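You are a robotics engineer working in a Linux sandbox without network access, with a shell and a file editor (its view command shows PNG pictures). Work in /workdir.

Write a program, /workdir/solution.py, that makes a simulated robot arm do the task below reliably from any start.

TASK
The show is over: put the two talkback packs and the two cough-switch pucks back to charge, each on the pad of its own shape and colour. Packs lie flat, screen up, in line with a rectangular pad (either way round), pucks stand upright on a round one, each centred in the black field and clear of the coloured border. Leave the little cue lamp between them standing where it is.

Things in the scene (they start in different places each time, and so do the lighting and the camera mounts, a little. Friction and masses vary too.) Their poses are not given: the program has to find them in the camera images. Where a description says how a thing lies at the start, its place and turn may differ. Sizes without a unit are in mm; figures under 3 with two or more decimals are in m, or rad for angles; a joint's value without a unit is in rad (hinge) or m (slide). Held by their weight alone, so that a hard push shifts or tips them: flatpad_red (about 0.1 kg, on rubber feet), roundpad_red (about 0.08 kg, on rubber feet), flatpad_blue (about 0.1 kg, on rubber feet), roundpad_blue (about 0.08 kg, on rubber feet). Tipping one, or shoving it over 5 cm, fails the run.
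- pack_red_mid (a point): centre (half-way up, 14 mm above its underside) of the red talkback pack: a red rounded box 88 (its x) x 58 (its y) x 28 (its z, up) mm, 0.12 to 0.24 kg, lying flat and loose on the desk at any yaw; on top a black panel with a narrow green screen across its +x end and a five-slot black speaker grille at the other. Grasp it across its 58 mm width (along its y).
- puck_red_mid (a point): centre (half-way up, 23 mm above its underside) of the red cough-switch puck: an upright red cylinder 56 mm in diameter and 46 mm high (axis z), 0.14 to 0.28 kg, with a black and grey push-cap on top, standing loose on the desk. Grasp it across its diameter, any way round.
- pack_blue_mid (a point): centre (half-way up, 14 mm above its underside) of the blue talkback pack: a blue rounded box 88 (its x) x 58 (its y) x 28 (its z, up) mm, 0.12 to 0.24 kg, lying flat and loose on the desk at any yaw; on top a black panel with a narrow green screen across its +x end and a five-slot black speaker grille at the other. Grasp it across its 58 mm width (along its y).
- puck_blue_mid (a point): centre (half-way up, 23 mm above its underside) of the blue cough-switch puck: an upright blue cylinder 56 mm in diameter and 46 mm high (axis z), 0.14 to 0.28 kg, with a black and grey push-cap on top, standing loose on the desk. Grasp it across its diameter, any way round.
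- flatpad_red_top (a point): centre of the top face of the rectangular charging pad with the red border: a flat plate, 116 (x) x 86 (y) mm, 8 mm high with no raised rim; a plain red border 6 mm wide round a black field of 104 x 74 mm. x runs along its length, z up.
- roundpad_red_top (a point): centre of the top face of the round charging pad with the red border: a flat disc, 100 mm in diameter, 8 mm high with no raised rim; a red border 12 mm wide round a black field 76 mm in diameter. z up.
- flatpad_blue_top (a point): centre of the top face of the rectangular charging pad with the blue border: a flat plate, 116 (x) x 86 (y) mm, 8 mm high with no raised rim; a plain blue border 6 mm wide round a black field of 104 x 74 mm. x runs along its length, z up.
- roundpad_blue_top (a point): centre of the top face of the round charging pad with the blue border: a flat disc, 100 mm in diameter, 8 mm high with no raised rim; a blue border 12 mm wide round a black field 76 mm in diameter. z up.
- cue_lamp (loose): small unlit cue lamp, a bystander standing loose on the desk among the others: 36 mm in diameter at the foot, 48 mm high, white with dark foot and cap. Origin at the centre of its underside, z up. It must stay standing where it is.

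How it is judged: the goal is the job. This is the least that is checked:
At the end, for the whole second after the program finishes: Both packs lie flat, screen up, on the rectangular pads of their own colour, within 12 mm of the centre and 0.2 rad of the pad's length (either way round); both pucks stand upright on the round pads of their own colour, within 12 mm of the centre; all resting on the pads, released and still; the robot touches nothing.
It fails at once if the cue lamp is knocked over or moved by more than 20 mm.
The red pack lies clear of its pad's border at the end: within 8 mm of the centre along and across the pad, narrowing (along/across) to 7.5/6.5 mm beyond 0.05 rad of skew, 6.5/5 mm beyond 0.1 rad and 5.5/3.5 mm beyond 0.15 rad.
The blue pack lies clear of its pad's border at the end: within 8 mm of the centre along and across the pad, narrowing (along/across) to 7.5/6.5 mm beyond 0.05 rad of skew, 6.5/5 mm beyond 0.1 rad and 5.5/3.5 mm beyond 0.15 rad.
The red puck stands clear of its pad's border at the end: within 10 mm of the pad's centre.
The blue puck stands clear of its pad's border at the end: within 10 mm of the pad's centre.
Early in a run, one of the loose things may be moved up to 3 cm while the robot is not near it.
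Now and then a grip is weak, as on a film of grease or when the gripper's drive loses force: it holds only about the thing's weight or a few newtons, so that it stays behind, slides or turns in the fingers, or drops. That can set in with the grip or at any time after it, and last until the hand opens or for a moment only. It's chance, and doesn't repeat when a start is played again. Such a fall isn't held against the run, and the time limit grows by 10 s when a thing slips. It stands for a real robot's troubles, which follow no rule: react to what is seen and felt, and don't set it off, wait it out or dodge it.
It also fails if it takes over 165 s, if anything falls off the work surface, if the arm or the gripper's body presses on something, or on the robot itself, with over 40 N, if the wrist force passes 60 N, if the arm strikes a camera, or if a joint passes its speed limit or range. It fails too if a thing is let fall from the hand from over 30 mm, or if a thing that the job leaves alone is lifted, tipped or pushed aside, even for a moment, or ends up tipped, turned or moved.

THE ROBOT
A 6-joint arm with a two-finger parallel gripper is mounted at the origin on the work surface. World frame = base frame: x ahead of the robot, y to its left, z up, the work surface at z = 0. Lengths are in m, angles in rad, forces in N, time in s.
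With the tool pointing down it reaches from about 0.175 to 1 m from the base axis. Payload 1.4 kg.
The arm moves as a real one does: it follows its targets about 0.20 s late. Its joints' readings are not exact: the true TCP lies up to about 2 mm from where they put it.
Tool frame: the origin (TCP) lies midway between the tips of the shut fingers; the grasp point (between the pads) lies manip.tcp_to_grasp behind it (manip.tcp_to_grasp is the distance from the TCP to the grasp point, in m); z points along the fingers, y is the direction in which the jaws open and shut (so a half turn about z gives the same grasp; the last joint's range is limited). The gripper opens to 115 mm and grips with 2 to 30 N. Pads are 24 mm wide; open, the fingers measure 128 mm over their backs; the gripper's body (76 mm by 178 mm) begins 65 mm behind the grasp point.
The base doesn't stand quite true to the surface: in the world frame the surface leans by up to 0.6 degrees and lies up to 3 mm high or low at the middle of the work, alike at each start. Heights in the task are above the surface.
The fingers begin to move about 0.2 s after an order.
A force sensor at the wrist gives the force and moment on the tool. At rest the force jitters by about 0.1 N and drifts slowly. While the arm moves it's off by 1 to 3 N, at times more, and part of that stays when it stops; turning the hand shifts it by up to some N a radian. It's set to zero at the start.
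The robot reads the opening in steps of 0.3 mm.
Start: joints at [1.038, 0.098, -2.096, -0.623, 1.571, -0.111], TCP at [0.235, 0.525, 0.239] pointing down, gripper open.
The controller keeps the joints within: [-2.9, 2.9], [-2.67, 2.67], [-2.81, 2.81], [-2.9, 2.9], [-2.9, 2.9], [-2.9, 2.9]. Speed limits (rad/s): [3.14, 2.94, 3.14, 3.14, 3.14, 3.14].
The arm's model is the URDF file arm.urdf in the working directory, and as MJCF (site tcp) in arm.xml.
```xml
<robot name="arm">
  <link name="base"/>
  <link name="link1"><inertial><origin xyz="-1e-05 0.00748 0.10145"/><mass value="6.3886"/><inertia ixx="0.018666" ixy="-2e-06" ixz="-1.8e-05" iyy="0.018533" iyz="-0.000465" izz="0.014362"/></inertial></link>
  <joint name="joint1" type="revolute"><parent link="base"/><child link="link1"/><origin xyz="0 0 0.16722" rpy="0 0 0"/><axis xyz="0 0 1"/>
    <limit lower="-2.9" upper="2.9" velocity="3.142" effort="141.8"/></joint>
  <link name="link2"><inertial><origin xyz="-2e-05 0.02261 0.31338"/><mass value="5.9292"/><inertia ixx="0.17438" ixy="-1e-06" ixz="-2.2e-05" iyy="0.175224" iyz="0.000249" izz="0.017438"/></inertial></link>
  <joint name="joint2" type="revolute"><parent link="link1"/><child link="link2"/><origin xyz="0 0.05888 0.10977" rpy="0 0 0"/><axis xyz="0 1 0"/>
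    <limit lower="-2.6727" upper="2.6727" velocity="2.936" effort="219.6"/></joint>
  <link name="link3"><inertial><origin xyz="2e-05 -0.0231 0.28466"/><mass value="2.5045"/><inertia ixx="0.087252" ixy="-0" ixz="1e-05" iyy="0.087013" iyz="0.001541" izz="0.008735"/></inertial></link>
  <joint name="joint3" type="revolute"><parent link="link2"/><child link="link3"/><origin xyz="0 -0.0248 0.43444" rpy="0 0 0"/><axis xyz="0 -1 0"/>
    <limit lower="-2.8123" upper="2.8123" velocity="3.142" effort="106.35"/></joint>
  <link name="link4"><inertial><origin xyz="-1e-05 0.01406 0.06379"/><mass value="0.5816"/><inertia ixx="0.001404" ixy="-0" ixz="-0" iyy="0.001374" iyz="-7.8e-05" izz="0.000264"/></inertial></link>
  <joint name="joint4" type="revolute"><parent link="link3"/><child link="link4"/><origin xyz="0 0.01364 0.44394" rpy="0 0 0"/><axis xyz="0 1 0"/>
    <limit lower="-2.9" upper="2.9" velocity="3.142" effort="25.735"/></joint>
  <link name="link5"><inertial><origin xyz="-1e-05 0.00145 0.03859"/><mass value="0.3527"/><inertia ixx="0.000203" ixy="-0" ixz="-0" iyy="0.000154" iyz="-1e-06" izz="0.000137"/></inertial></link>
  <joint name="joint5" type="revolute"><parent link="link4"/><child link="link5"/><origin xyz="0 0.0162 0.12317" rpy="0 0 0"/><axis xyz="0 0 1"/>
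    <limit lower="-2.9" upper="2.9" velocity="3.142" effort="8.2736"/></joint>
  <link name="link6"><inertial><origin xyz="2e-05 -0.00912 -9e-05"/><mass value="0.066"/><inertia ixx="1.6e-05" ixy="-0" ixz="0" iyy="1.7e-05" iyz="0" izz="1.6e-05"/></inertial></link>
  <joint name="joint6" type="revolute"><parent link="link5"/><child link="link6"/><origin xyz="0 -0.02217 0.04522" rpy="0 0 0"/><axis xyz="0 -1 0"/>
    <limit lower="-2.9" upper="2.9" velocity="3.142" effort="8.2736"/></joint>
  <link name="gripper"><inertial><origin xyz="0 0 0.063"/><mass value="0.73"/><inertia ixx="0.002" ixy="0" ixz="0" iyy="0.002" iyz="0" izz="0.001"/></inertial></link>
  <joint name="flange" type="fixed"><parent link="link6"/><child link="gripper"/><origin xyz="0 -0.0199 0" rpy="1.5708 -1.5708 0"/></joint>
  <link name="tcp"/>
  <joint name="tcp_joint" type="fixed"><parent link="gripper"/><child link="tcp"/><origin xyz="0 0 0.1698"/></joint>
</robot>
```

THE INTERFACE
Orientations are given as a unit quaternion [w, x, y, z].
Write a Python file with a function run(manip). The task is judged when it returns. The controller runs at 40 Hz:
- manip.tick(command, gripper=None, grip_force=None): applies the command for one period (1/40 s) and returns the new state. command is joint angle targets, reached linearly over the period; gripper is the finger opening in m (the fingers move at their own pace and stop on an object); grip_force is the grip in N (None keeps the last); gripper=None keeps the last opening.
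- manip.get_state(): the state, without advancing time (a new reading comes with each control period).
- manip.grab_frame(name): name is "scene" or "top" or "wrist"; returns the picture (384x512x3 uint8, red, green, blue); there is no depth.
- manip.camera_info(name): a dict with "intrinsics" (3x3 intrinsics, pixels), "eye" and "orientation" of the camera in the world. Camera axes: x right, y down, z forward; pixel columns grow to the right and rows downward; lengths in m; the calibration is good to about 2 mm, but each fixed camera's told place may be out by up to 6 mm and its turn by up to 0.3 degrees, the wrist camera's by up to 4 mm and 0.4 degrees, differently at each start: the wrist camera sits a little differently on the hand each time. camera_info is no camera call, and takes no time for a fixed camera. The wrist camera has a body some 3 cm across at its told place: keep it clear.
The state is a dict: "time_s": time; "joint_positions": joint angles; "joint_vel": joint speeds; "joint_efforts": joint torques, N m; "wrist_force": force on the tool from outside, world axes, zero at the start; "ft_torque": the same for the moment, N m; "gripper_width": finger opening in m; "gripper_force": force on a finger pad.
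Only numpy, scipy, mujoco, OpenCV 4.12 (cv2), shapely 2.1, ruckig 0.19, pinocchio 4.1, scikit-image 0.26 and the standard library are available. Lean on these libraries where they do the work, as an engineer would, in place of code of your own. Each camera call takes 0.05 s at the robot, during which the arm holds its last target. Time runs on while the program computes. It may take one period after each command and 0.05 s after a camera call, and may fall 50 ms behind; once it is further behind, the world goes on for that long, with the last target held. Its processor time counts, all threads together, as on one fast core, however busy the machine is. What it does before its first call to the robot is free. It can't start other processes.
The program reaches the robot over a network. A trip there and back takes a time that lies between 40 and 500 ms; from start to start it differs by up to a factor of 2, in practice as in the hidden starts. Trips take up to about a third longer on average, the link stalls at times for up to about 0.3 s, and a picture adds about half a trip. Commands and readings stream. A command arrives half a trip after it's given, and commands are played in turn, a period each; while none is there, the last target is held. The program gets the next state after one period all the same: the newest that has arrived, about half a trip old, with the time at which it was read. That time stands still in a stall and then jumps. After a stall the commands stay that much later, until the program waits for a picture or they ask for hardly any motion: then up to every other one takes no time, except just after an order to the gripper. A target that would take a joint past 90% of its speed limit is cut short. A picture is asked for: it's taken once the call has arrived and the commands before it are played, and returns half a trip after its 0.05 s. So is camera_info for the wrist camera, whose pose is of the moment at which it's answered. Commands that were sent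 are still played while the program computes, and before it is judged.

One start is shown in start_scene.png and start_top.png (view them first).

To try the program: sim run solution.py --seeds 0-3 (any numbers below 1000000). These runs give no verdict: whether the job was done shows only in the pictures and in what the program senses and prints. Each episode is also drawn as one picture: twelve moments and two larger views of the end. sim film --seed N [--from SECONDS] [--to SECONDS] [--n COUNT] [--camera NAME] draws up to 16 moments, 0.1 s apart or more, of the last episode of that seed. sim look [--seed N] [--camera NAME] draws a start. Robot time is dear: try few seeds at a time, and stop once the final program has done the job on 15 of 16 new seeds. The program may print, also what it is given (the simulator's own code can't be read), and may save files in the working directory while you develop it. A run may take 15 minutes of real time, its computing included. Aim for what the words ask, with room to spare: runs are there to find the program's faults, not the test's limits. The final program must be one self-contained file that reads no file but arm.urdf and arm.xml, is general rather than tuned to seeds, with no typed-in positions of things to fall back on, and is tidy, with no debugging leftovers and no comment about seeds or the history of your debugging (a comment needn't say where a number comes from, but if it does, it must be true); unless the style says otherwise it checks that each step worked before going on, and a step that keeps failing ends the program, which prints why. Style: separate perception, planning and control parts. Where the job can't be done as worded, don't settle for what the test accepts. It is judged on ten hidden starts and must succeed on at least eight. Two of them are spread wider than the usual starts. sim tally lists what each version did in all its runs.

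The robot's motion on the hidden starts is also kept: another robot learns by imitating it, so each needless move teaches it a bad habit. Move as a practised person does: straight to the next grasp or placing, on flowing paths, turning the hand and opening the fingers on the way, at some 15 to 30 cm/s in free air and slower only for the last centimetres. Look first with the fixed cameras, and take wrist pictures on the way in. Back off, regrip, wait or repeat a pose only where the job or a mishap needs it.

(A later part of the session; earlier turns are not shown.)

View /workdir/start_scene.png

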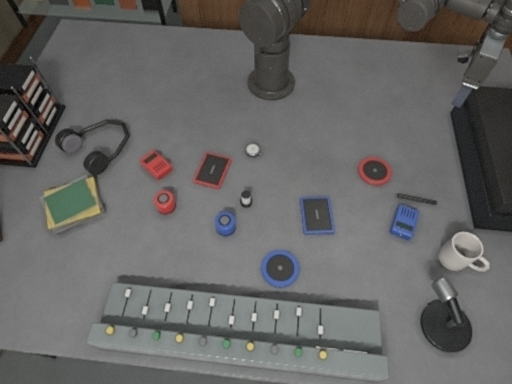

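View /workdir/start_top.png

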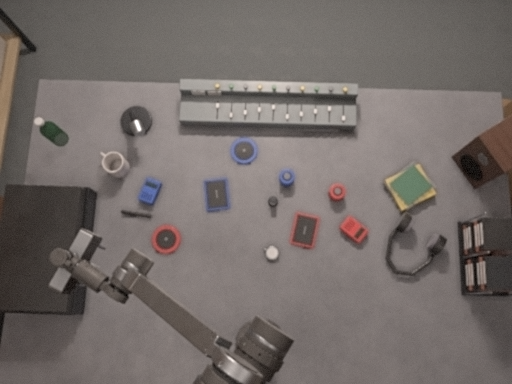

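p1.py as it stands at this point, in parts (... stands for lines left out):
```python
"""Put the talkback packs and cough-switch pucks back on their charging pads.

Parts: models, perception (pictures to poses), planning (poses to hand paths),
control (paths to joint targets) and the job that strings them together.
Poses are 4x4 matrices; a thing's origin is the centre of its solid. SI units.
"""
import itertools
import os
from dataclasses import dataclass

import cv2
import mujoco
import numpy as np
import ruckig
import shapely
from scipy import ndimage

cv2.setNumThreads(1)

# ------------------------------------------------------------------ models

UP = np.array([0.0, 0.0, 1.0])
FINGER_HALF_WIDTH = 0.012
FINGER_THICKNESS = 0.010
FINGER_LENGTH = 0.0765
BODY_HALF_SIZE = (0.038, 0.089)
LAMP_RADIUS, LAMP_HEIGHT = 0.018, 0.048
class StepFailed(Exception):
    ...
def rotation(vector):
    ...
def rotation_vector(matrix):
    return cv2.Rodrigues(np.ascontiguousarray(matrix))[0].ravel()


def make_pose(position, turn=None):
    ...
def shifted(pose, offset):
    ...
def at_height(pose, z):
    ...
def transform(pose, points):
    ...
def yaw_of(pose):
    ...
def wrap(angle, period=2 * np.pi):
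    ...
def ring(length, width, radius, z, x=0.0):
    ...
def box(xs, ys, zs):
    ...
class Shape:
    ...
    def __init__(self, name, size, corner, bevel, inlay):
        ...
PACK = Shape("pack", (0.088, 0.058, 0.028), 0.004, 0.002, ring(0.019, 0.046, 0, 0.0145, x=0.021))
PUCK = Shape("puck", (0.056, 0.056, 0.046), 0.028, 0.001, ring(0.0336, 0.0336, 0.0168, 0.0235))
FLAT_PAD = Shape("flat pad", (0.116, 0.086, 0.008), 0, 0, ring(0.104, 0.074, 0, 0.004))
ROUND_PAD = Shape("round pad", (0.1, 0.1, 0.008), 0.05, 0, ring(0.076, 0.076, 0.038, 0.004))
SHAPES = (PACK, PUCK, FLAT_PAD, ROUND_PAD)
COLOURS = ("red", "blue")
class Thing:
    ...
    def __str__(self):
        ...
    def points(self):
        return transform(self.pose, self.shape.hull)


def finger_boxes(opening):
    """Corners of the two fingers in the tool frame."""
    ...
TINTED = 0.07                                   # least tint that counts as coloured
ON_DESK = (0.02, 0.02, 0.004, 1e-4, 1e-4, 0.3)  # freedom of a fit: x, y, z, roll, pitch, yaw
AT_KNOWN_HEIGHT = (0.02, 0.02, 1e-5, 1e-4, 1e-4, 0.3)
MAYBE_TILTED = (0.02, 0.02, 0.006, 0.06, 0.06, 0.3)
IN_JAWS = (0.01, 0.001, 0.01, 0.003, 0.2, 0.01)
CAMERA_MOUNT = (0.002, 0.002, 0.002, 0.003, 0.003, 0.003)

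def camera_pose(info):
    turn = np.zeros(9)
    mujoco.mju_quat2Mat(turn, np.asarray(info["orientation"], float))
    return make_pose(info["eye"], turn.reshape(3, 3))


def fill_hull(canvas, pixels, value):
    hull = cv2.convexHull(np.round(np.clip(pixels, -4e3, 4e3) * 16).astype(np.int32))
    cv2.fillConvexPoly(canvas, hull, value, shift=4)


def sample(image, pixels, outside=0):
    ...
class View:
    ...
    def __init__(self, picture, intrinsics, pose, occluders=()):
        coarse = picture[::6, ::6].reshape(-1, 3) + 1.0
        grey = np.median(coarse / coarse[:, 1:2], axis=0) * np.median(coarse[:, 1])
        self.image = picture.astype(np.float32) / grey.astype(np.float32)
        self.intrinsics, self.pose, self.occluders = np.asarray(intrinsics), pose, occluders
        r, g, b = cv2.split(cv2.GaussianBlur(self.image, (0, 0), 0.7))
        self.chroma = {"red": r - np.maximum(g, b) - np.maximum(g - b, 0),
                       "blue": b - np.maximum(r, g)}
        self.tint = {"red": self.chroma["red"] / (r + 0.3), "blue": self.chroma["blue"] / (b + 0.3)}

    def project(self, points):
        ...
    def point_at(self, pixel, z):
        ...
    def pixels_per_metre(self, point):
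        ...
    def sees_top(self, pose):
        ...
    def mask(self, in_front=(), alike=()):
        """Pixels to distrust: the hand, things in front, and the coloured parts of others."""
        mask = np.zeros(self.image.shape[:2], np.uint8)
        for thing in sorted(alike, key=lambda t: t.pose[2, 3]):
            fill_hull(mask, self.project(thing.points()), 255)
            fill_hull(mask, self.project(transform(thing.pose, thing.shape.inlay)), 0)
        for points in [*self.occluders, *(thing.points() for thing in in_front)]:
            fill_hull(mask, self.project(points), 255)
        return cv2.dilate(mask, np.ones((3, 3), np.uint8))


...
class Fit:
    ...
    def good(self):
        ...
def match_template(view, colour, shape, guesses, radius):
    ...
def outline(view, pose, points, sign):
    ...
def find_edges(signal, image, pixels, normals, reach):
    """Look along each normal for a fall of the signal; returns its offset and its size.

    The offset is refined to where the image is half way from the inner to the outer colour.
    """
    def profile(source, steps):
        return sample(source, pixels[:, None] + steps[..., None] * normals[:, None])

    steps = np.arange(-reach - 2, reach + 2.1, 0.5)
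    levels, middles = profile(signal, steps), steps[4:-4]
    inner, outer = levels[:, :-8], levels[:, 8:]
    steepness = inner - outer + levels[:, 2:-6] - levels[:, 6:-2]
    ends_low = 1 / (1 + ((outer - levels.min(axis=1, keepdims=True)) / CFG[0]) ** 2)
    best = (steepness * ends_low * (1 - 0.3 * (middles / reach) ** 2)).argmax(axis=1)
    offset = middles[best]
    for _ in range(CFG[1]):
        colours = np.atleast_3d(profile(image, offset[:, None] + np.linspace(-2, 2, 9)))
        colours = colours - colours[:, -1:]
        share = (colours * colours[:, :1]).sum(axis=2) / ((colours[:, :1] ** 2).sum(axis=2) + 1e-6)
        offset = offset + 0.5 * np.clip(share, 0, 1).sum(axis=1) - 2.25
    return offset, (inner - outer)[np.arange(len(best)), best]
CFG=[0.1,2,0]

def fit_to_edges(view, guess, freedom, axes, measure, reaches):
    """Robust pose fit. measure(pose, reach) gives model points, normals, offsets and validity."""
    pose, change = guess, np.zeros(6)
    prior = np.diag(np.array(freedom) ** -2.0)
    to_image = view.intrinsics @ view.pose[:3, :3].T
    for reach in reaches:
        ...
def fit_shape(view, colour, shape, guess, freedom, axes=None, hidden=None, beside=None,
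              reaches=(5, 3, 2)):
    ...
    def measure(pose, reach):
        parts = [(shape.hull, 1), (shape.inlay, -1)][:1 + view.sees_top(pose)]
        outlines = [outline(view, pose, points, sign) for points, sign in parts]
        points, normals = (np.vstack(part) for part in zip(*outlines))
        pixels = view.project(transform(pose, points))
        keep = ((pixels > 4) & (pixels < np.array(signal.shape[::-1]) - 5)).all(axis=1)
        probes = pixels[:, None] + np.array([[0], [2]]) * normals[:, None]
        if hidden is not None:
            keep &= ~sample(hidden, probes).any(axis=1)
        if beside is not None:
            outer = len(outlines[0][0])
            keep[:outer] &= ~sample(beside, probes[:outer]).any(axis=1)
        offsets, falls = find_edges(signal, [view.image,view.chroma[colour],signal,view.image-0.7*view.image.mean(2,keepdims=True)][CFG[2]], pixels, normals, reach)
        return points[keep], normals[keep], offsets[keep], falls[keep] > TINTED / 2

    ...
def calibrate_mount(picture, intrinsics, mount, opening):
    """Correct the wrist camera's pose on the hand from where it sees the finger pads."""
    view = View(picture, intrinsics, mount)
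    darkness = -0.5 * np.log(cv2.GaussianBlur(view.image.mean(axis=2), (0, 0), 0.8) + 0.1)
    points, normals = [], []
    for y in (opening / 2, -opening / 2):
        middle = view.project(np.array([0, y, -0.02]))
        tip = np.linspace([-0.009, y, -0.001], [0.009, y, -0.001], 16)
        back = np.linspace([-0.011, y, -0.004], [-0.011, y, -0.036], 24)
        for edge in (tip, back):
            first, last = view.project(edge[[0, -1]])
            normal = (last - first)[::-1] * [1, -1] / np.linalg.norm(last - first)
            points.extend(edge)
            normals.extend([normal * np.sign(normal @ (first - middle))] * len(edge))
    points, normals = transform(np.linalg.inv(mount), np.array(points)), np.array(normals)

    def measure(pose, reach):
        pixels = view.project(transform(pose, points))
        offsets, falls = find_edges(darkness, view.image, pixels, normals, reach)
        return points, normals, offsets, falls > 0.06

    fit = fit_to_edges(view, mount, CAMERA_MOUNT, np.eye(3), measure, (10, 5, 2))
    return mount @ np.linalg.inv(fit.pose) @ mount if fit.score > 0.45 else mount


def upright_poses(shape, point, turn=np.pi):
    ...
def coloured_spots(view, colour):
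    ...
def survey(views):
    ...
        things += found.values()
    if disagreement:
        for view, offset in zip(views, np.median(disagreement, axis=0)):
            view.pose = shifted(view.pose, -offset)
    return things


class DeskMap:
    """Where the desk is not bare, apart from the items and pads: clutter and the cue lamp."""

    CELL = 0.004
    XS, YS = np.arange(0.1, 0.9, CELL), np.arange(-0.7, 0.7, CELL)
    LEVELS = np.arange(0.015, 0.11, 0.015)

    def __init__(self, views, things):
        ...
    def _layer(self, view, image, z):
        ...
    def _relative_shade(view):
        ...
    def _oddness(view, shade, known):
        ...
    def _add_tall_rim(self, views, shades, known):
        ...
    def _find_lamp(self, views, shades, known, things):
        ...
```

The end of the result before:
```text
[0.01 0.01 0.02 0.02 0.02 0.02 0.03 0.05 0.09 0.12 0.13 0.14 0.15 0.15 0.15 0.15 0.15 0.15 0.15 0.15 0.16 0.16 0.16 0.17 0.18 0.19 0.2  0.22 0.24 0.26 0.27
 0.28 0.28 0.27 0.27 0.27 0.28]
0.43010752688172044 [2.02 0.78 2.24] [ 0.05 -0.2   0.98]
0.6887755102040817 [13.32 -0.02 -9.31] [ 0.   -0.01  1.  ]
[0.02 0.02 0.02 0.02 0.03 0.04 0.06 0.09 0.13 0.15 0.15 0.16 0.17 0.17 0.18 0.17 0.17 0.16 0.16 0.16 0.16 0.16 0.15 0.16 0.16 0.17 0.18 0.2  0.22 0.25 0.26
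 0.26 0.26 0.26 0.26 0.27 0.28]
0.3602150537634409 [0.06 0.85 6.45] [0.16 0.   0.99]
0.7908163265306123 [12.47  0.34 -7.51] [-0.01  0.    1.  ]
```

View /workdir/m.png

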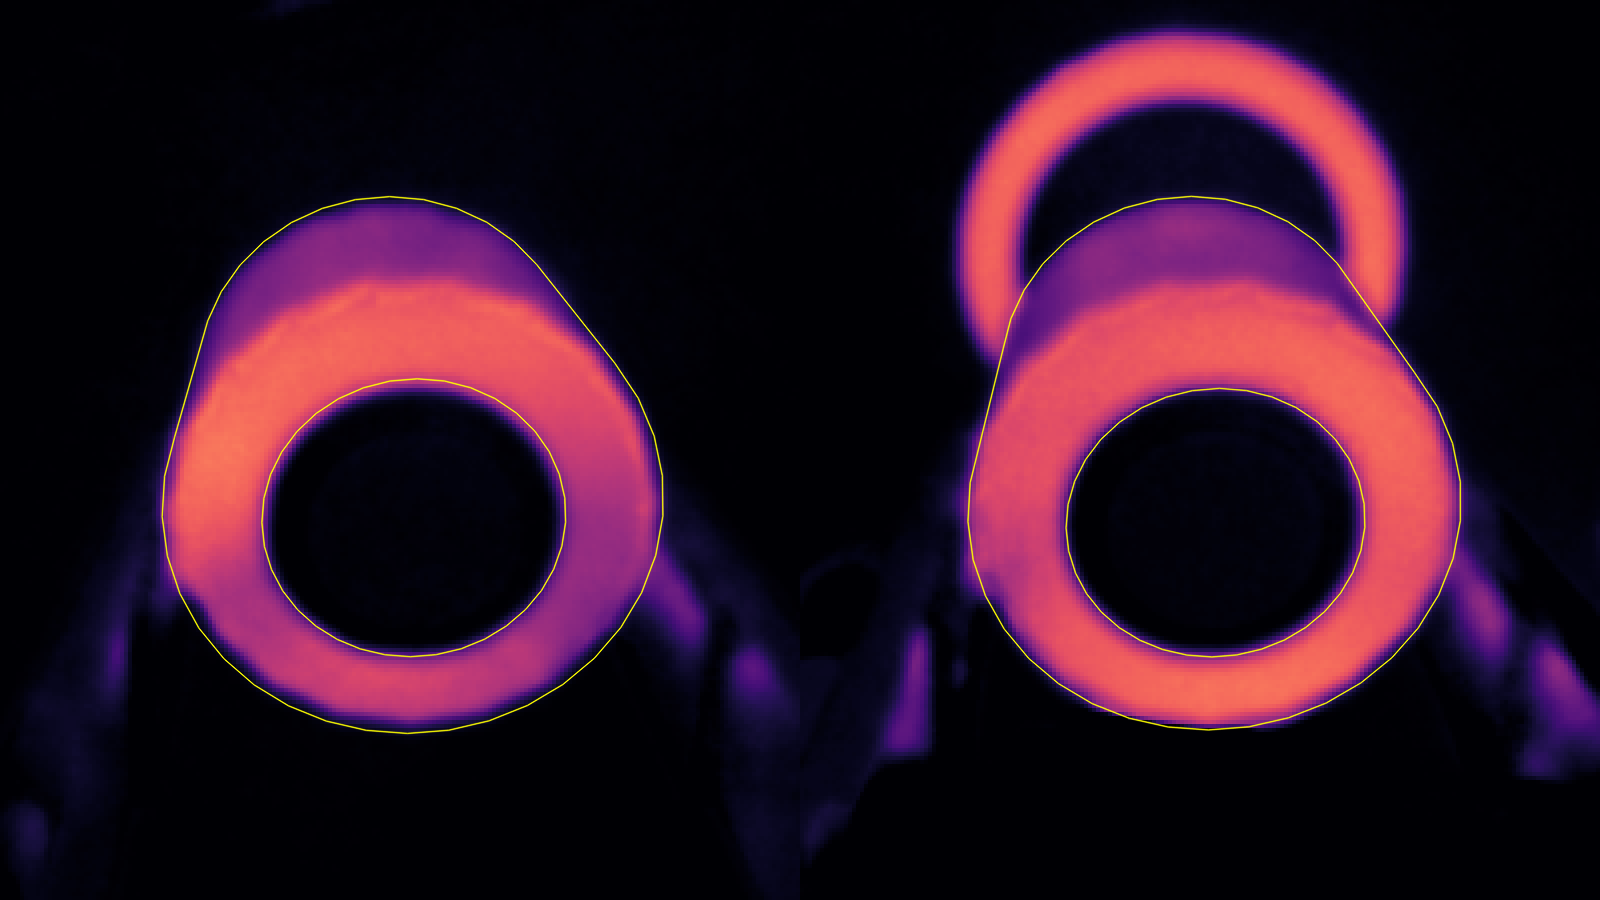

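```bash
cd /workdir; python - <<'E'
s=open('p1.py').read()
s=s.replace("((outer - levels.min(axis=1, keepdims=True)) / CFG[0]) ** 2)","((outer - levels.min(axis=1, keepdims=True)) * 2 * (reach - 2)) ** 2)")
s=s.replace("range(CFG[1])","range(2)").replace("CFG=[0.1,2,0]\n","\n")
s=s.replace("[view.image,view.chroma[colour],signal,view.image-0.7*view.image.mean(2,keepdims=True)][CFG[2]]","view.image")
s=s.replace("""        colours = np.atleast_3d(profile(image, offset[:, None] + np.linspace(-2, 2, 9)))
        colours = colours - colours[:, -1:]
""","""        colours = profile(image, offset[:, None] + np.linspace(-2, 2, 9))
        colours = colours - 0.5 * colours.mean(axis=2, keepdims=True)
        colours = colours - colours[:, -1:]
""")
s=s.replace("""        self.chroma = {"red": r - np.maximum(g, b) - np.maximum(g - b, 0),
                       "blue": b - np.maximum(r, g)}
        self.tint = {"red": self.chroma["red"] / (r + 0.3), "blue": self.chroma["blue"] / (b + 0.3)}
""","""        self.tint = {"red": (r - np.maximum(g, b) - np.maximum(g - b, 0)) / (r + 0.3),
                     "blue": (b - np.maximum(r, g)) / (b + 0.3)}
""")
s=s[:s.index("class DeskMap")]
s+='''def locate_item(view, item, others, radius=0.045):
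    """Find an item that stands the right way up near its last known place in a wrist view."""
    alike = [t for t in others if t.colour == item.colour]
    guesses = upright_poses(item.shape, item.pose[:3, 3], 2 * np.pi)
    match = match_template(view.without(item.colour, [t for t in alike if t.pad is None]),
                           item.colour, item.shape, guesses, radius)
    masks = {"hidden": view.mask(), "beside": view.mask(alike=alike)}
    footprint = shapely.MultiPoint(transform(match.pose, item.shape.hull)[:, :2]).convex_hull
    on_a_pad = any(t.pad is None and footprint.intersects(t.footprint()) for t in others)
    return fit_shape(view, item.colour, item.shape, match.pose,
                     MAYBE_TILTED if on_a_pad else ON_DESK, **masks)


def locate_held(view, item, hand, expected):
    """Find the item between the fingers, where it may have slid or swung about the jaw axis."""
    beside = view.mask(alike=[item.pad])

    def refine(pose, reaches):
        return fit_shape(view, item.colour, item.shape, pose, IN_JAWS, hand[:3, :3],
                         beside=beside, reaches=reaches)

    fit = refine(hand @ expected, (6, 3, 2))
    if fit.score > 0.72:
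        return fit
    slips = [make_pose([0, 0, slide - 0.005], rotation([0, swing, 0])) @ make_pose([0, 0, 0.005])
             for slide in (0, 0.012) for swing in (0, 0.25, -0.25, 0.55, -0.55, 0.9, -0.9)]
    fits = [refine(hand @ slip @ expected, (14, 7, 3, 2)) for slip in slips]
    return max([fit, *fits], key=lambda f: f.score)


def locate_pad(view, item, reaches):
    """Find the item's pad, part of which the item hides."""
    pad = item.pad
    return fit_shape(view, pad.colour, pad.shape, pad.pose, ON_DESK, hidden=view.mask([item]),
                     reaches=reaches)


def search_desk(view, item, others):
    """Look for an item all over a view, disregarding the other things of its colour."""
    alike = [replace(t, pose=match_template(view, t.colour, t.shape, [t.pose], 0.012).pose)
             for t in others if t.colour == item.colour]
    view = view.without(item.colour, alike)
    matches = [match_template(view, item.colour, item.shape, upright_poses(
        item.shape, view.point_at(pixel, item.shape.height / 2)), 0.04)
        for pixel, _ in coloured_spots(view, item.colour)]
    return max(matches, key=lambda m: m.score, default=Fit(item.pose, 0.0))


class ClutterFinder:
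    """Finds what else stands on the desk from the two fixed views."""

    CELL = 0.004
    XS, YS = np.arange(0.1, 0.9, CELL), np.arange(-0.7, 0.7, CELL)

    def __init__(self, views, things):
        self.views, self.things = views, things
        self.shades = [self._relative_shade(view) for view in views]
        self.unknown = [cv2.dilate(view.mask(things), square(3)) == 0 for view in views]

    @staticmethod
    def _relative_shade(view):
        """Log brightness relative to the surrounding desk."""
        grey = cv2.GaussianBlur(view.image[..., 1], (0, 0), 0.6) + 0.05
        return np.log(grey * 100 / cv2.medianBlur(cv2.convertScaleAbs(grey, alpha=100), 61))

    def _layers(self, images, z):
        """Each view's image as it falls on the level plane at height z."""
        layers = []
        for view, image in zip(self.views, images):
            plane = np.array([[0, self.CELL, self.XS[0]], [self.CELL, 0, self.YS[0]], [0, 0, z]])
            plane[:, 2] -= view.pose[:3, 3]
            layers.append(cv2.warpPerspective(
                image, view.intrinsics @ view.pose[:3, :3].T @ plane, (len(self.YS), len(self.XS)),
                flags=cv2.WARP_INVERSE_MAP | cv2.INTER_LINEAR))
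        return np.array(layers)

    def _band(self, inner, outer):
        """A kernel that averages over an annulus."""
        radii = np.hypot(*np.mgrid[-13:14, -13:14]) * self.CELL
        band = (radii >= inner) & (radii < outer)
        return np.float32(band / band.sum())

    def solids(self):
        """Top points of the space that looks dark or coloured in both views."""
        masks = []
        for view, shade, unknown in zip(self.views, self.shades, self.unknown):
            r, g, b = cv2.split(cv2.GaussianBlur(view.image, (0, 0), 1.0))
            coloured = np.abs(r - g) + np.abs(b - g) > 0.17 * (g + 0.3)
            mask = np.uint8(((shade < -0.45) | coloured) & unknown)
            masks.append(cv2.morphologyEx(mask, cv2.MORPH_CLOSE, square(5)))
        heights = np.max([z * self._layers(masks, z).min(axis=0)
                          for z in np.arange(0.015, 0.08, 0.015)], axis=0)
        rows, columns = np.nonzero(heights)
        return np.column_stack([self.XS[rows], self.YS[columns], heights[rows, columns]])

    def mug(self):
        """Points on the rim of a mug, which is as grey as the desk apart from that bright ring."""
        ridges = [np.minimum(cv2.morphologyEx(shade, cv2.MORPH_TOPHAT, square(5)), 0.15) * unknown
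                  for shade, unknown in zip(self.shades, self.unknown)]
        kernel = self._band(0.033, 0.039) - (self._band(0.023, 0.029) + self._band(0.043, 0.049)) / 2
        rims = []
        for z in np.arange(0.075, 0.11, 0.005):
            score = cv2.filter2D(self._layers(ridges, z).mean(axis=0), -1, kernel)
            _, strength, _, (column, row) = cv2.minMaxLoc(score)
            rims.append((strength, self.XS[row], self.YS[column], z))
        strength, *centre = max(rims)
        return ring(0.08, 0.08, 0.04, 0) + centre if strength > 0.05 else np.empty((0, 3))

    def lamp(self):
        """Points round the top of the cue lamp: the lone, small, dark object among the things."""
        reliefs = [np.where(unknown, np.minimum(
            cv2.morphologyEx(shade, cv2.MORPH_GRADIENT, square(3)) + np.maximum(-shade, 0), 0.8), 0.1)
            for shade, unknown in zip(self.shades, self.unknown)]
        stack = np.array([self._layers(reliefs, share * LAMP_HEIGHT) for share in (0.1, 0.5, 0.85)])
        inside = [cv2.filter2D(layer, -1, self._band(0, LAMP_RADIUS)) for layer in stack.mean(axis=0)]
        around = cv2.filter2D(stack[1].mean(axis=0), -1, self._band(0.034, 0.048))
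        score = np.sqrt(np.maximum(np.prod(inside, axis=0), 0)) - 1.5 * around
        among = shapely.MultiPoint([t.pose[:2, 3] for t in self.things]).convex_hull.buffer(0.08)
        score[~shapely.contains_xy(among, self.XS[:, None], self.YS)] = -1
        row, column = np.unravel_index(score.argmax(), score.shape)
        top = ring(2 * LAMP_RADIUS, 2 * LAMP_RADIUS, LAMP_RADIUS, LAMP_HEIGHT)
        return top + [self.XS[row], self.YS[column], 0]


class Desk:
    """Everything known about the desk. Clutter and the lamp are held as their top points."""

    def __init__(self, views):
        self.things = survey(views)
        self.items = [thing for thing in self.things if thing.pad]
        finder = ClutterFinder(views, self.things)
        self.lamp, self.clutter = finder.lamp(), np.vstack([finder.solids(), finder.mug()])
        self.seen_close, self.agreements = set(), 0

    def others(self, item):
        return [thing for thing in self.things if thing is not item]

    def obstacles(self, item):
        """Top points of the lamp, of the clutter and of the other items."""
        rims = [shapely.get_coordinates(shapely.force_3d(
            other.footprint().segmentize(0.008), other.points()[:, 2].max()), include_z=True)
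            for other in self.items if other is not item]
        return [self.lamp, self.clutter, np.vstack(rims)]

    def update(self, thing, pose):
        """Accept a pose from the wrist camera, and let it correct the fixed cameras' offset."""
        offset = (pose[:3, 3] - thing.pose[:3, 3]) * [1, 1, 0]
        if thing not in self.seen_close and np.linalg.norm(offset) < 0.012:
            self.agreements += 1
            offset /= self.agreements
            self.lamp, self.clutter = self.lamp + offset, self.clutter + offset
            for other in set(self.things) - self.seen_close:
                other.pose = shifted(other.pose, offset)
        self.seen_close.add(thing)
        thing.pose = pose


'''
s=s.replace("from dataclasses import dataclass","from dataclasses import dataclass, replace").replace("import itertools","import copy\nimport itertools").replace("from scipy import ndimage\n","").replace("import os\n","")
s=s.replace("""        return transform(self.pose, self.shape.hull)
""","""        return transform(self.pose, self.shape.hull)

    def footprint(self):
        return shapely.multipoints(self.points()[:, :2]).convex_hull
""")
s=s.replace("    footprint = shapely.MultiPoint(transform(match.pose, item.shape.hull)[:, :2]).convex_hull","    footprint = replace(item, pose=match.pose).footprint()")
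s=s.replace("""        return cv2.dilate(mask, np.ones((3, 3), np.uint8))
""","""        return cv2.dilate(mask, square(3))

    def without(self, colour, things):
        \"\"\"A copy of the view in which the hand and these things have lost their colour.\"\"\"
        view = copy.copy(self)
        view.tint = {colour: self.tint[colour] * (self.mask(alike=things) == 0)}
        return view
""")
s=s.replace("def fill_hull(","def square(size):\n    return np.ones((size, size), np.uint8)\n\n\ndef fill_hull(")
open('p1.py','w').write(s)
E
cat > p2.py <<'E'
# ---------------------------------------------------------------- planning
# A stance of the hand is (x, y, z, yaw, pitch about the jaw axis); a path has one per period.

PERIOD = 1 / 40
HOVER_HEIGHT = 0.105                    # of the fingertips, for wrist pictures and for travel
HEADROOM = 0.025                        # kept above whatever is passed over
TIP_HEIGHT = {PACK: 0.007, PUCK: 0.012}  # of the fingertips above a grasped item's underside
JAW_MARGINS = (0.022, 0.015, 0.009)     # opening beyond the item's width, best first
WRIST_RANGE = 2.4                       # of the hand's yaw either side of straight outward
TRAVEL = (0.28, 0.7, 3.5)               # limits of speed, acceleration and jerk
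RISE = (0.2, 0.8, 5.0)
DESCEND = (0.18, 0.6, 4.0)
TURN = (1.4, 3.5, 16.0)
GENTLE = (0.045, 0.2, 2.0)
GENTLE_DISTANCE = 0.012


def hand_pose(stance):
    turn = rotation(stance[3] * UP) @ rotation([0, stance[4], 0]) @ np.diag([1.0, -1.0, -1.0])
    return make_pose(stance[:3], turn)


def wrist_angle(stance):
    return np.arctan2(stance[1], stance[0]) - stance[3]


def profile(distance, limits, first_speed=0.0, last_speed=0.0):
    """Share of the distance covered after each period of a jerk-limited move."""
    distance = max(distance, 1e-5)
    task, motion = ruckig.InputParameter(1), ruckig.Trajectory(1)
    task.current_position, task.target_position = [0.0], [distance]
    task.current_velocity, task.target_velocity = [first_speed], [last_speed]
    task.max_velocity, task.max_acceleration, task.max_jerk = ([limit] for limit in limits)
    ruckig.Ruckig(1).calculate(task, motion)
    times = np.linspace(0, motion.duration, int(np.ceil(motion.duration / PERIOD)) + 1)[1:]
    return np.array([motion.at_time(t)[0][0] for t in times]) / distance


def level_profile(change):
    """One profile for moving sideways and turning together, as slow as the slower needs."""
    return max(profile(np.hypot(*change[:2]), TRAVEL), profile(np.hypot(*change[3:]), TURN), key=len)


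def overlay(start, goal, level, vertical, lead, bow=(0.0, 0.0)):
    """Add a level and a vertical move into one path; the vertical starts `lead` periods sooner."""
    level = np.append(np.zeros(max(lead, 0)), level)
    vertical = np.append(np.zeros(max(-lead, 0)), vertical)
    count = max(len(level), len(vertical))
    level, vertical = (np.append(p, np.ones(count - len(p))) for p in (level, vertical))
    path = start + np.column_stack([level, level, vertical, level, level]) * (goal - start)
    path[:, :2] += np.outer(4 * level * (1 - level), bow)
    return path


def travel_path(start, goal, bow=(0.0, 0.0)):
    """Rise, and swing over to the goal as soon as the rise is well under way."""
    change = goal - start
    vertical = profile(abs(change[2]), RISE)
    level = level_profile(change)
    if change[2] < 0:
        together = max(profile(np.linalg.norm(change[:3]), TRAVEL), level, key=len)
        return overlay(start, goal, together, together, 0, bow)
    return overlay(start, goal, level, vertical, int(((1 - vertical) * change[2] > 0.06).sum()), bow)


def descent_path(start, goal, straight):
    """Come down on the goal: lined up for the last `straight` metres, and gently at the end."""
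    drop = start[2] - goal[2]
    if drop < 2 * GENTLE_DISTANCE:
        vertical = profile(abs(drop), GENTLE)
    else:
        brisk = drop - GENTLE_DISTANCE
        vertical = np.append(
            brisk * profile(brisk, DESCEND, last_speed=GENTLE[0]),
            brisk + GENTLE_DISTANCE * profile(GENTLE_DISTANCE, GENTLE, first_speed=GENTLE[0])) / drop
    level = level_profile(goal - start)
    free = int(((1 - vertical) * drop > straight).sum())
    if len(level) < free:
        level = np.interp(np.linspace(0, len(level), free + 1)[1:], np.arange(len(level) + 1),
                          np.append(0, level))
    return overlay(start, goal, level, vertical, free - len(level))


def route(desk, item, start, target, hang=None):
    """Path to the hover above a target stance. `hang` is how far a load reaches below the tips.

    It clears everything on the way, and a load is carried round the lamp rather than over it.
    """
    chord = target[:2] - start[:2]
    across = np.array([-chord[1], chord[0]])
    shares = np.linspace(0, 1, 25)[:, None]

    def track(bow):
        return shapely.linestrings(start[:2] + shares * chord + 4 * shares * (1 - shares) * bow)

    def detour_cost(bow):
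        gap = track(bow).distance(shapely.points(desk.lamp[:, :2].mean(axis=0)))
        return np.linalg.norm(bow) + 3 * max(0.08 - gap, 0)

    bow = np.zeros(2)
    if hang is not None:
        bow = min(np.outer(np.linspace(-0.25, 0.25, 21), across), key=detour_cost)
    points = np.vstack(desk.obstacles(item))
    below = shapely.contains_xy(track(bow).buffer(0.06), points[:, 0], points[:, 1])
    height = max(HOVER_HEIGHT, points[below, 2].max(initial=0) + HEADROOM + (hang or 0))
    return travel_path(start, np.array([*target[:2], height, target[3], 0.0]), bow)


def crowding(obstacles, stance, opening):
    """Grows from 0 as the fingers or the gripper's body come near obstacles; about 1 at a touch."""
    cost, turn = 0.0, rotation(stance[3] * UP)[:2, :2]
    for points in obstacles:
        x, y = np.abs((points[:, :2] - stance[:2]) @ turn).T
        to_finger = np.maximum(x - FINGER_HALF_WIDTH, y - opening / 2 - FINGER_THICKNESS)
        to_body = np.maximum(x - BODY_HALF_SIZE[0], y - BODY_HALF_SIZE[1])
        beneath = stance[2] - points[:, 2]
        for gaps in (np.maximum(to_finger, 2 * beneath),
                     np.maximum(to_body, 2 * (beneath + FINGER_LENGTH))):
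            cost += min(1 - gaps.min(initial=0.015) / 0.015, 2) ** 2
    return cost


def nearby(obstacles, point):
    return [p[np.linalg.norm(p[:, :2] - point[:2], axis=1) < 0.14] for p in obstacles]


def stances_at(point, shape, yaw, previous):
    """The hand stances at a point that suit the shape, each with the cost of turning to it."""
    if shape.round:
        yaws = previous[3] + np.arange(-24, 25) * np.pi / 18
    else:
        yaws = yaw + np.arange(-2, 3) * np.pi
    for yaw in yaws:
        stance = np.array([*point, yaw, 0.0])
        wrist = wrist_angle(stance)
        if abs(wrist) < WRIST_RANGE:
            yield stance, (0.1 * abs(yaw - previous[3]) + 0.04 * abs(wrist - wrist_angle(previous))
                           + 0.2 * max(abs(wrist) - 1.5, 0))


def plan_grasp(desk, item, previous):
    """The stance and opening that grasp the item with the most room and the least turning."""
    shape, centre = item.shape, item.pose[:3, 3]
    obstacles = nearby(desk.obstacles(item), centre)
    tip = centre + (TIP_HEIGHT[shape] - shape.height / 2) * UP
    reach = shapely.points(centre[:2]).buffer(shape.size[1] / 2 + 0.022)
    for pad in (other.pad for other in desk.items):
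        if reach.intersects(pad.footprint()):
            tip[2] = max(tip[2], pad.points()[:, 2].max() + 0.003)
    options = []
    for along, higher in itertools.product([0] if shape.round else [0, 0.01, -0.01, 0.02, -0.02],
                                           [0, 0.004, 0.008]):
        point = tip + along * item.pose[:3, 0] + higher * UP
        for stance, turning in stances_at(point, shape, yaw_of(item.pose), previous):
            for margin in JAW_MARGINS:
                effort = turning + 25 * abs(along) + 20 * higher - 12 * margin
                options.append((effort, stance, shape.size[1] + margin))
    return roomiest(options, obstacles)


def plan_placing(desk, item, in_hand, previous):
    """The stance that puts the held item upright on the middle of its pad, and the release opening."""
    pad, shape = item.pad, item.shape
    centre = pad.pose[:3, 3] + (pad.shape.height + shape.height) / 2 * UP
    obstacles = nearby(desk.obstacles(item), centre)
    swing = np.arctan2(in_hand[0, 2], -in_hand[2, 2])
    options = []
    for stance, turning in stances_at(centre, shape, yaw_of(pad.pose), previous):
        stance[4] = -np.clip(swing, -0.5, 0.5) if abs(swing) > 0.08 else 0.0
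        held = hand_pose(stance) @ in_hand
        stance[:3] += centre - held[:3, 3]
        if abs(swing) > 0.5:
            stance[2] += held[2, 3] - transform(held, shape.hull)[:, 2].min() - shape.height / 2
        options += [(turning - 12 * margin, stance, shape.size[1] + margin) for margin in JAW_MARGINS]
    return roomiest(options, obstacles)


def roomiest(options, obstacles):
    """Of (effort, stance, opening) options, the stance and opening of least effort plus crowding."""
    best, least = None, np.inf
    for effort, stance, opening in sorted(options, key=lambda option: option[0]):
        if effort >= least:
            break
        cost = effort + crowding(obstacles, stance, opening)
        if cost < least:
            best, least = (stance, opening), cost
    return best


def plan_order(items, start):
    """The order of the items with the least empty-handed travel."""
    def empty_travel(order):
        origins = [start[:2]] + [item.pad.pose[:2, 3] for item in order]
        return sum(np.linalg.norm(item.pose[:2, 3] - origin) for item, origin in zip(order, origins))

    return min(itertools.permutations(items), key=empty_travel)


def seating(item):
    """How far the item is from sitting properly on its pad: distance, skew and tilt."""
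    distance = np.linalg.norm(item.pose[:2, 3] - item.pad.pose[:2, 3])
    skew = 0.0 if item.shape.round else abs(wrap(yaw_of(item.pose) - yaw_of(item.pad.pose), np.pi))
    return distance, skew, np.arccos(np.clip(item.pose[2, 2], -1, 1))


def is_seated(item):
    distance, skew, tilt = seating(item)
    return distance < 0.005 and skew < 0.07 and tilt < 0.15


# ----------------------------------------------------------------- control

GRIP_FORCE = 18.0
TOUCH_FORCE = 1.5       # rise of the upward wrist force that shows a load is supported
BUMP_FORCE = 8.0        # the same, for meeting something on the move
SETTLE_TIME = 0.15      # after a move, before a wrist picture


class Arm:
    """Drives the hand along paths of stances and keeps the latest reading."""

    def __init__(self, manip):
        self.model = mujoco.MjModel.from_xml_path("arm.xml")
        self.data = mujoco.MjData(self.model)
        self.manip = manip
        self.state = manip.get_state()
        self.joints = np.array(self.state["joint_positions"])
        hand = self.hand()
        self.stance = np.array([*hand[:3, 3], np.arctan2(hand[1, 0], hand[0, 0]), 0.0])
        self.jaw_order = None

    def _forward(self, joints):
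        self.data.qpos[:] = joints
        mujoco.mj_kinematics(self.model, self.data)
        site = self.data.site("tcp")
        return make_pose(site.xpos, site.xmat.reshape(3, 3))

    def _inverse(self, target):
        joints, jacobian = self.joints, np.zeros((6, 6))
        for _ in range(3):
            pose = self._forward(joints)
            mujoco.mj_comPos(self.model, self.data)
            mujoco.mj_jacSite(self.model, self.data, jacobian[:3], jacobian[3:], self.data.site("tcp").id)
            error = np.append(target[:3, 3] - pose[:3, 3],
                              rotation_vector(target[:3, :3] @ pose[:3, :3].T))
            joints = joints + np.linalg.solve(jacobian, error)
        if (np.abs(joints - self.joints).max() > 2.6 * PERIOD
                or (np.abs(joints) > self.model.jnt_range[:, 1] - 0.03).any()):
            raise StepFailed(f"the arm cannot follow its path at {target[:3, 3].round(3)}")
        return joints

    def hand(self):
        """The measured pose of the tool."""
        return self._forward(self.state["joint_positions"])

    @property
    def opening(self):
        return self.state["gripper_width"]

    @property
    def upward_force(self):
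        return self.state["wrist_force"][2]

    def step(self, stance):
        self.joints, self.stance = self._inverse(hand_pose(stance)), stance
        force = None if self.jaw_order is None else GRIP_FORCE
        self.state = self.manip.tick(self.joints, self.jaw_order, force)
        self.jaw_order = None

    def hold(self, seconds, until=lambda: False):
        """Stay put for at most this long; returns whether the condition came true."""
        for _ in range(round(seconds / PERIOD)):
            if until():
                return True
            self.step(self.stance)
        return until()

    def follow(self, path, abort=lambda: False, braking=0):
        """Follow a path to its end (True), or on `abort` halt within `braking` periods (False)."""
        for index, stance in enumerate(path):
            self.step(stance)
            if abort():
                for place in index + np.cumsum(np.linspace(1, 0, braking + 2)[1:-1]):
                    self.step(np.array([np.interp(place, range(len(path)), axis) for axis in path.T]))
                return False
        return True

    def reach(self, path, opening):
        """Travel empty-handed, setting the fingers on the way."""
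        self.follow(path[:len(path) // 2])
        self.jaw_order = opening
        self.follow(path[len(path) // 2:])

    def rise_to(self, z):
        if z > self.stance[2]:
            self.follow(travel_path(self.stance, np.array([*self.stance[:2], z, *self.stance[3:]])))

    def holds(self, width):
        return abs(self.opening - width) < 0.006

    def grasp(self, path, width):
        """Come down round an item and close on it; returns whether it is firmly held."""
        resting = self.upward_force
        if not self.follow(path, lambda: self.upward_force - resting > BUMP_FORCE):
            return False
        for _ in range(2):
            self.jaw_order = 0.0
            if self.hold(1.5, lambda: self.holds(width) and self.state["gripper_force"] > GRIP_FORCE / 2):
                return True
            limp = self.holds(width)
            self.jaw_order = max(self.opening, width) + JAW_MARGINS[-1]
            self.hold(1.5, lambda: self.opening > width + 0.006)
            if not limp:
                break
        return False

    def set_down(self, path, width):
        """Lower the load until the wrist feels it supported; returns whether it did."""
        resting = self.upward_force

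        def stopped(force=TOUCH_FORCE):
            return self.upward_force - resting > force or not self.holds(width)

        if self.follow(path, lambda: stopped(BUMP_FORCE)) and not self.hold(0.5, stopped):
            creep = self.stance - np.outer(np.arange(0, 0.01, 0.005 * PERIOD), [0, 0, 1, 0, 0])
            if self.follow(creep, stopped):
                return False
        touched = self.hand()[2, 3]
        if touched > self.stance[2] + 0.003:
            self.rise_to(touched - 0.001)
        return self.holds(width)


class Cameras:
    """Takes pictures and hands them over as Views."""

    def __init__(self, arm):
        self.arm, self.manip = arm, arm.manip
        info = self.manip.camera_info("wrist")
        self.intrinsics = info["intrinsics"]
        self.mount = calibrate_mount(self.manip.grab_frame("wrist"), self.intrinsics,
                                     np.linalg.inv(arm.hand()) @ camera_pose(info), arm.opening)

    def _picture(self, name):
        picture = self.manip.grab_frame(name)
        self.arm.state = self.manip.get_state()
        return picture

    def fixed(self, name):
        info = self.manip.camera_info(name)
        return View(self._picture(name), info["intrinsics"], camera_pose(info))

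    def wrist(self, settle=SETTLE_TIME):
        self.arm.hold(settle)
        picture = self._picture("wrist")
        hand = self.arm.hand()
        fingers = [transform(hand, finger) for finger in finger_boxes(self.arm.opening)]
        return View(picture, self.intrinsics, hand @ self.mount, fingers)


# --------------------------------------------------------------------- job

ATTEMPTS = 5


class Mishap(Exception):
    """An attempt went wrong in a way that another attempt may put right."""


class Job:
    """Returns every item to its pad, checking each step."""

    def __init__(self, manip):
        self.arm = Arm(manip)
        self.cameras = Cameras(self.arm)
        self.desk = self.survey_desk()

    def report(self, message):
        print(f"{self.arm.state['time_s']:5.1f} s  {message}")

    def survey_desk(self):
        for tries_left in (2, 1, 0):
            try:
                return Desk([self.cameras.fixed("top"), self.cameras.fixed("scene")])
            except StepFailed:
                if not tries_left:
                    raise

    def run(self):
        pending = self.desk.items
        for _ in range(3):
            for item in plan_order(pending, self.arm.stance):
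                self.put_back(item)
            self.arm.rise_to(HOVER_HEIGHT)
            pending = self.displaced_items()
            if not pending:
                self.report("all four items are on their pads")
                return
        raise StepFailed("still off its pad: " + ", ".join(map(str, pending)))

    def put_back(self, item):
        for _ in range(ATTEMPTS):
            try:
                self.approach(item)
                if not is_seated(item):
                    self.place(item, self.pick(item))
                distance, skew, _ = seating(item)
                self.report(f"{item} seated, {1000 * distance:.1f} mm off centre, skew {skew:.3f} rad")
                return
            except Mishap as mishap:
                trouble = f"the {item} {mishap}"
                self.report(trouble)
                self.find_again(item)
        raise StepFailed(f"after {ATTEMPTS} attempts, {trouble}")

    def approach(self, item):
        """Travel to above the item and measure its pose."""
        arm, desk = self.arm, self.desk
        stance, opening = plan_grasp(desk, item, arm.stance)
        arm.reach(route(desk, item, arm.stance, stance), opening)
        arm.hold(1.5, lambda: arm.opening > item.shape.size[1])
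        fit = locate_item(self.cameras.wrist(), item, desk.others(item))
        if not fit.good:
            raise Mishap("is not seen standing where it was expected")
        desk.update(item, fit.pose)

    def pick(self, item):
        """Grasp the item; returns its pose in the hand."""
        arm = self.arm
        stance, arm.jaw_order = plan_grasp(self.desk, item, arm.stance)
        if not arm.grasp(descent_path(arm.stance, stance, item.shape.height + 0.005), item.shape.size[1]):
            raise Mishap("was not grasped")
        in_hand = np.linalg.inv(arm.hand()) @ item.pose
        in_hand[1, 3] = 0.0
        return in_hand

    def place(self, item, in_hand):
        """Carry the item to its pad, set it down, let go and see how it sits."""
        arm, desk, width = self.arm, self.desk, item.shape.size[1]
        stance, _ = plan_placing(desk, item, in_hand, arm.stance)
        path = route(desk, item, arm.stance, stance, hang=in_hand[2, 3] + item.shape.height / 2)
        if not arm.follow(path, lambda: not arm.holds(width), braking=12):
            raise Mishap("slipped from the fingers")
        for _ in range(3):
            in_hand = self.sight_over_pad(item, in_hand)
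            stance, opening = plan_placing(desk, item, in_hand, arm.stance)
            supported = arm.set_down(descent_path(arm.stance, stance, 0.04), width)
            if not arm.holds(width):
                raise Mishap("slipped from the fingers")
            if supported and arm.hand()[2, 3] < stance[2] + 0.012:
                return self.release(item, in_hand, opening)
            self.report(f"the {item} did not meet its pad at the expected height")
            arm.follow(travel_path(arm.stance, path[-1]))
        raise StepFailed(f"the {item} cannot be set down on its pad")

    def sight_over_pad(self, item, in_hand):
        """Measure the held item and its pad in one picture; returns the item's pose in the hand."""
        view = self.cameras.wrist()
        if not self.arm.holds(item.shape.size[1]):
            raise Mishap("slipped from the fingers")
        hand = self.arm.hand()
        held = locate_held(view, item, hand, in_hand)
        item.pose = held.pose if held.good else hand @ in_hand
        pad = locate_pad(view, item, (16, 8, 4, 2))
        if pad.good:
            self.desk.update(item.pad, pad.pose)
        if not (held.good and pad.good):
            self.report(f"poor view of the {item} over its pad; going by the earlier sighting")
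        return np.linalg.inv(hand) @ item.pose

    def release(self, item, in_hand, opening):
        arm, pad = self.arm, item.pad
        arm.jaw_order = opening
        view = self.cameras.wrist(settle=0.35)
        if not arm.hold(1.5, lambda: arm.opening > item.shape.size[1] + 0.006):
            raise StepFailed(f"the fingers do not let go of the {item}")
        held = arm.hand() @ in_hand
        guess = make_pose(held[:3, 3], rotation(yaw_of(held) * UP))
        guess = at_height(guess, pad.pose[2, 3] + (pad.shape.height + item.shape.height) / 2)
        fit = fit_shape(view, item.colour, item.shape, guess, ON_DESK, beside=view.mask(alike=[pad]),
                        reaches=(8, 4, 2))
        item.pose = fit.pose if fit.good else guess
        under = locate_pad(view, item, (6, 3, 2))
        if under.good:
            pad.pose = under.pose
        if not (fit.good and is_seated(item)):
            raise Mishap("is not seen to sit in the middle of its pad")

    def find_again(self, item):
        """After a mishap, lift the hand clear and see where the item has ended up."""
        self.arm.rise_to(HOVER_HEIGHT)
        best = Fit(item.pose, 0.45)
        for name in ("scene", "top"):
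            match = search_desk(self.cameras.fixed(name), item, self.desk.others(item))
            best = max(best, match, key=lambda m: m.score)
            if best.score > 0.8:
                break
        item.pose = best.pose

    def displaced_items(self):
        """The items that a last look shows somewhere else than on their pads."""
        view, displaced = self.cameras.fixed("scene"), []
        for item in self.desk.items:
            match = search_desk(view, item, self.desk.others(item))
            if match.score > 0.75 and np.linalg.norm(match.pose[:2, 3] - item.pose[:2, 3]) > 0.03:
                item.pose = match.pose
                displaced.append(item)
        return displaced


def run(manip):
    try:
        Job(manip).run()
    except StepFailed as failure:
        print(f"Stopped: {failure}")
E
cat p1.py p2.py > solution.py
python - <<'E'
s=open('/workdir/solution.py').read()
s=s.replace("    return cv2.Rodrigues(np.ascontiguousarray(matrix))[0].ravel()","    return Rotation.from_matrix(matrix).as_rotvec()").replace("import shapely\n","import shapely\nfrom scipy.spatial.transform import Rotation\n")
open('/workdir/solution.py','w').write(s)
E
cat > wrap.txt <<'E'


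import pickle as _pk, traceback as _tb
_run=run
def _spy(name):
    f=globals()[name]
    def g(*a,**k):
        r=f(*a,**k)
        if name!='fit_shape' or k.get('reaches')==(8,4,2): print('      ',name,(r.pose[:3,3]*1e3).round(1),'tilt %.2f score %.2f'%(np.arccos(min(1,r.pose[2,2])),r.score),r.edges)
        return r
    globals()[name]=g
for _n in('locate_item','locate_held','locate_pad','search_desk','fit_shape'):_spy(_n)
class _M:
    def __init__(s,m):s.m=m;s.L=[];s.P=[];s.C={}
    def get_state(s):return s.m.get_state()
    def camera_info(s,n):s.C[n]=s.m.camera_info(n);return s.C[n]
    def tick(s,q,g=None,f=None):
        r=s.m.tick(q,g,f);s.L.append((q,r,g));return r
    def grab_frame(s,n):
        a=s.m.grab_frame(n);s.P.append((n,a,s.m.get_state(),len(s.L)));return a
def run(manip):
    m=_M(manip)
    try:_run(m)
    except Exception:print(_tb.format_exc())
    finally:
        k=int(abs(m.C['top']['eye'][0])*1e7)%100000;print('log',k);_pk.dump((m.L,m.P,m.C),open('data/r%d.pkl'%k,'wb'))
E
cat solution.py wrap.txt > dev.py; sim run dev.py --seeds 0-1
```

```text
seed 0: ran (46.4 s, 0.56 s of it while the program computed)
  peaks (forces smoothed over 0.04 s; joint_speed as a share of its limit): {'wrist_N': 11.26, 'joint_speed': 0.43}
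  printed:
           locate_item [629.7  65.6  20.2] tilt 0.00 score 0.98 179
           locate_held [642.8 299.9 113.9] tilt 0.02 score 0.70 122
           locate_pad [638.6 304.5   2.4] tilt 0.00 score 1.00 156
           fit_shape [639.6 305.3  28.6] tilt 0.00 score 0.67 138
           locate_pad [638.8 302.8   1.8] tilt 0.00 score 1.00 132
     12.9 s  red puck seated, 2.6 mm off centre, skew 0.000 rad
           locate_item [519.9   7.   11.3] tilt 0.00 score 0.85 169
           locate_held [693.5 -51.7 113.3] tilt 0.02 score 0.87 169
           locate_pad [694.2 -52.1   1.9] tilt 0.00 score 1.00 108
           fit_shape [696.6 -51.9  20.9] tilt 0.00 score 0.71 144
           locate_pad [691.8 -51.7   1.7] tilt 0.00 score 0.97 139
     23.6 s  blue pack seated, 4.7 mm off centre, skew 0.029 rad
           locate_item [ 649.4 -281.5   12.4] tilt 0.00 score 0.79 157
           locate_held [ 513.6 -153.5  111.4] tilt 0.02 score 0.89 174
           locate_pad [ 513.6 -147.9    2.1] tilt 0.00 score 1.00 112
           fit_shape [ 515.3 -148.    22.5] tilt 0.00 score 0.79 161
           locate_pad [ 515.2 -150.5    3.6] tilt 0.00 score 0.97 143
     33.3 s  red pack seated, 2.5 mm off centre, skew 0.000 rad
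           locate_item [ 369.1 -200.    21.2] tilt 0.00 score 0.94 172
           locate_held [361.3 320.2 119.6] tilt 0.01 score 0.78 138
           locate_pad [358.5 323.7   3.5] tilt 0.00 score 0.99 148
           fit_shape [358.9 324.1  30.4] tilt 0.00 score 0.69 144
           locate_pad [358.5 321.2   3.2] tilt 0.00 score 0.99 126
     43.5 s  blue puck seated, 2.9 mm off centre, skew 0.000 rad
           search_desk [636.6 302.7  23. ] tilt 0.00 score 0.74 0
           search_desk [ 508.3 -147.9   14. ] tilt 0.00 score 0.88 0
           search_desk [685.5 -50.2  14. ] tilt 0.00 score 0.91 0
           search_desk [344.1 332.2  23. ] tilt 0.00 score 0.82 0
     44.9 s  all four items are on their pads
    log 35936
seed 1: ran (43.55 s, 0.54 s of it while the program computed)
  peaks (forces smoothed over 0.04 s; joint_speed as a share of its limit): {'wrist_N': 30.61, 'joint_speed': 0.38}
  printed:
           locate_item [623.3 260.3   8.3] tilt 0.00 score 0.83 165
           locate_held [ 502.2 -187.5  110.9] tilt 0.02 score 0.96 185
           locate_pad [ 499.9 -190.1    1.3] tilt 0.00 score 1.00 88
           fit_shape [ 501.9 -190.4   19.6] tilt 0.00 score 0.74 150
           locate_pad [ 500.2 -188.6    1.2] tilt 0.00 score 0.99 142
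     12.3 s  blue pack seated, 2.4 mm off centre, skew 0.007 rad
           locate_item [ 520.1 -381.5   19.4] tilt 0.00 score 0.99 183
           locate_held [ 702.6 -148.9  117.8] tilt 0.02 score 0.83 147
           locate_pad [ 7.055e+02 -1.469e+02  3.000e-01] tilt 0.00 score 1.00 159
           fit_shape [ 705.8 -147.2   27. ] tilt 0.00 score 0.68 145
           locate_pad [ 704.6 -147.8   -0. ] tilt 0.00 score 0.96 126
     21.3 s  red puck seated, 1.4 mm off centre, skew 0.000 rad
           locate_item [ 348.  -370.5   20.3] tilt 0.00 score 0.97 178
           locate_held [599.1 -20.9 125.3] tilt 0.00 score 0.75 132
           locate_pad [601.9 -15.1  -0. ] tilt 0.00 score 1.00 157
           fit_shape [602.2 -14.9  27.1] tilt 0.00 score 0.67 143
           locate_pad [ 6.005e+02 -1.760e+01 -5.000e-01] tilt 0.00 score 0.95 121
     31.4 s  blue puck seated, 3.2 mm off centre, skew 0.000 rad
           locate_item [440.3  -2.7   8.4] tilt 0.00 score 0.99 192
           locate_held [353.9 316.3 118.5] tilt 0.10 score 0.84 169
           locate_pad [346.7 322.5   1. ] tilt 0.00 score 1.00 83
           fit_shape [346.6 322.   20.8] tilt 0.00 score 0.90 184
           locate_pad [346.9 321.    1.1] tilt 0.00 score 0.95 139
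     40.7 s  red pack seated, 1.0 mm off centre, skew 0.003 rad
           search_desk [341.  322.7  14. ] tilt 0.00 score 0.76 0
           search_desk [ 713.9 -144.1   23. ] tilt 0.00 score 0.82 0
           search_desk [ 502.9 -185.2   14. ] tilt 0.00 score 0.86 0
           search_desk [611.6 -14.8  23. ] tilt 0.00 score 0.82 0
     41.9 s  all four items are on their pads
    log 62074
seed 0 drawn, picture: /workdir/pics/film_17_0.png
seed 1 drawn, picture: /workdir/pics/film_17_1.png
2 run
```

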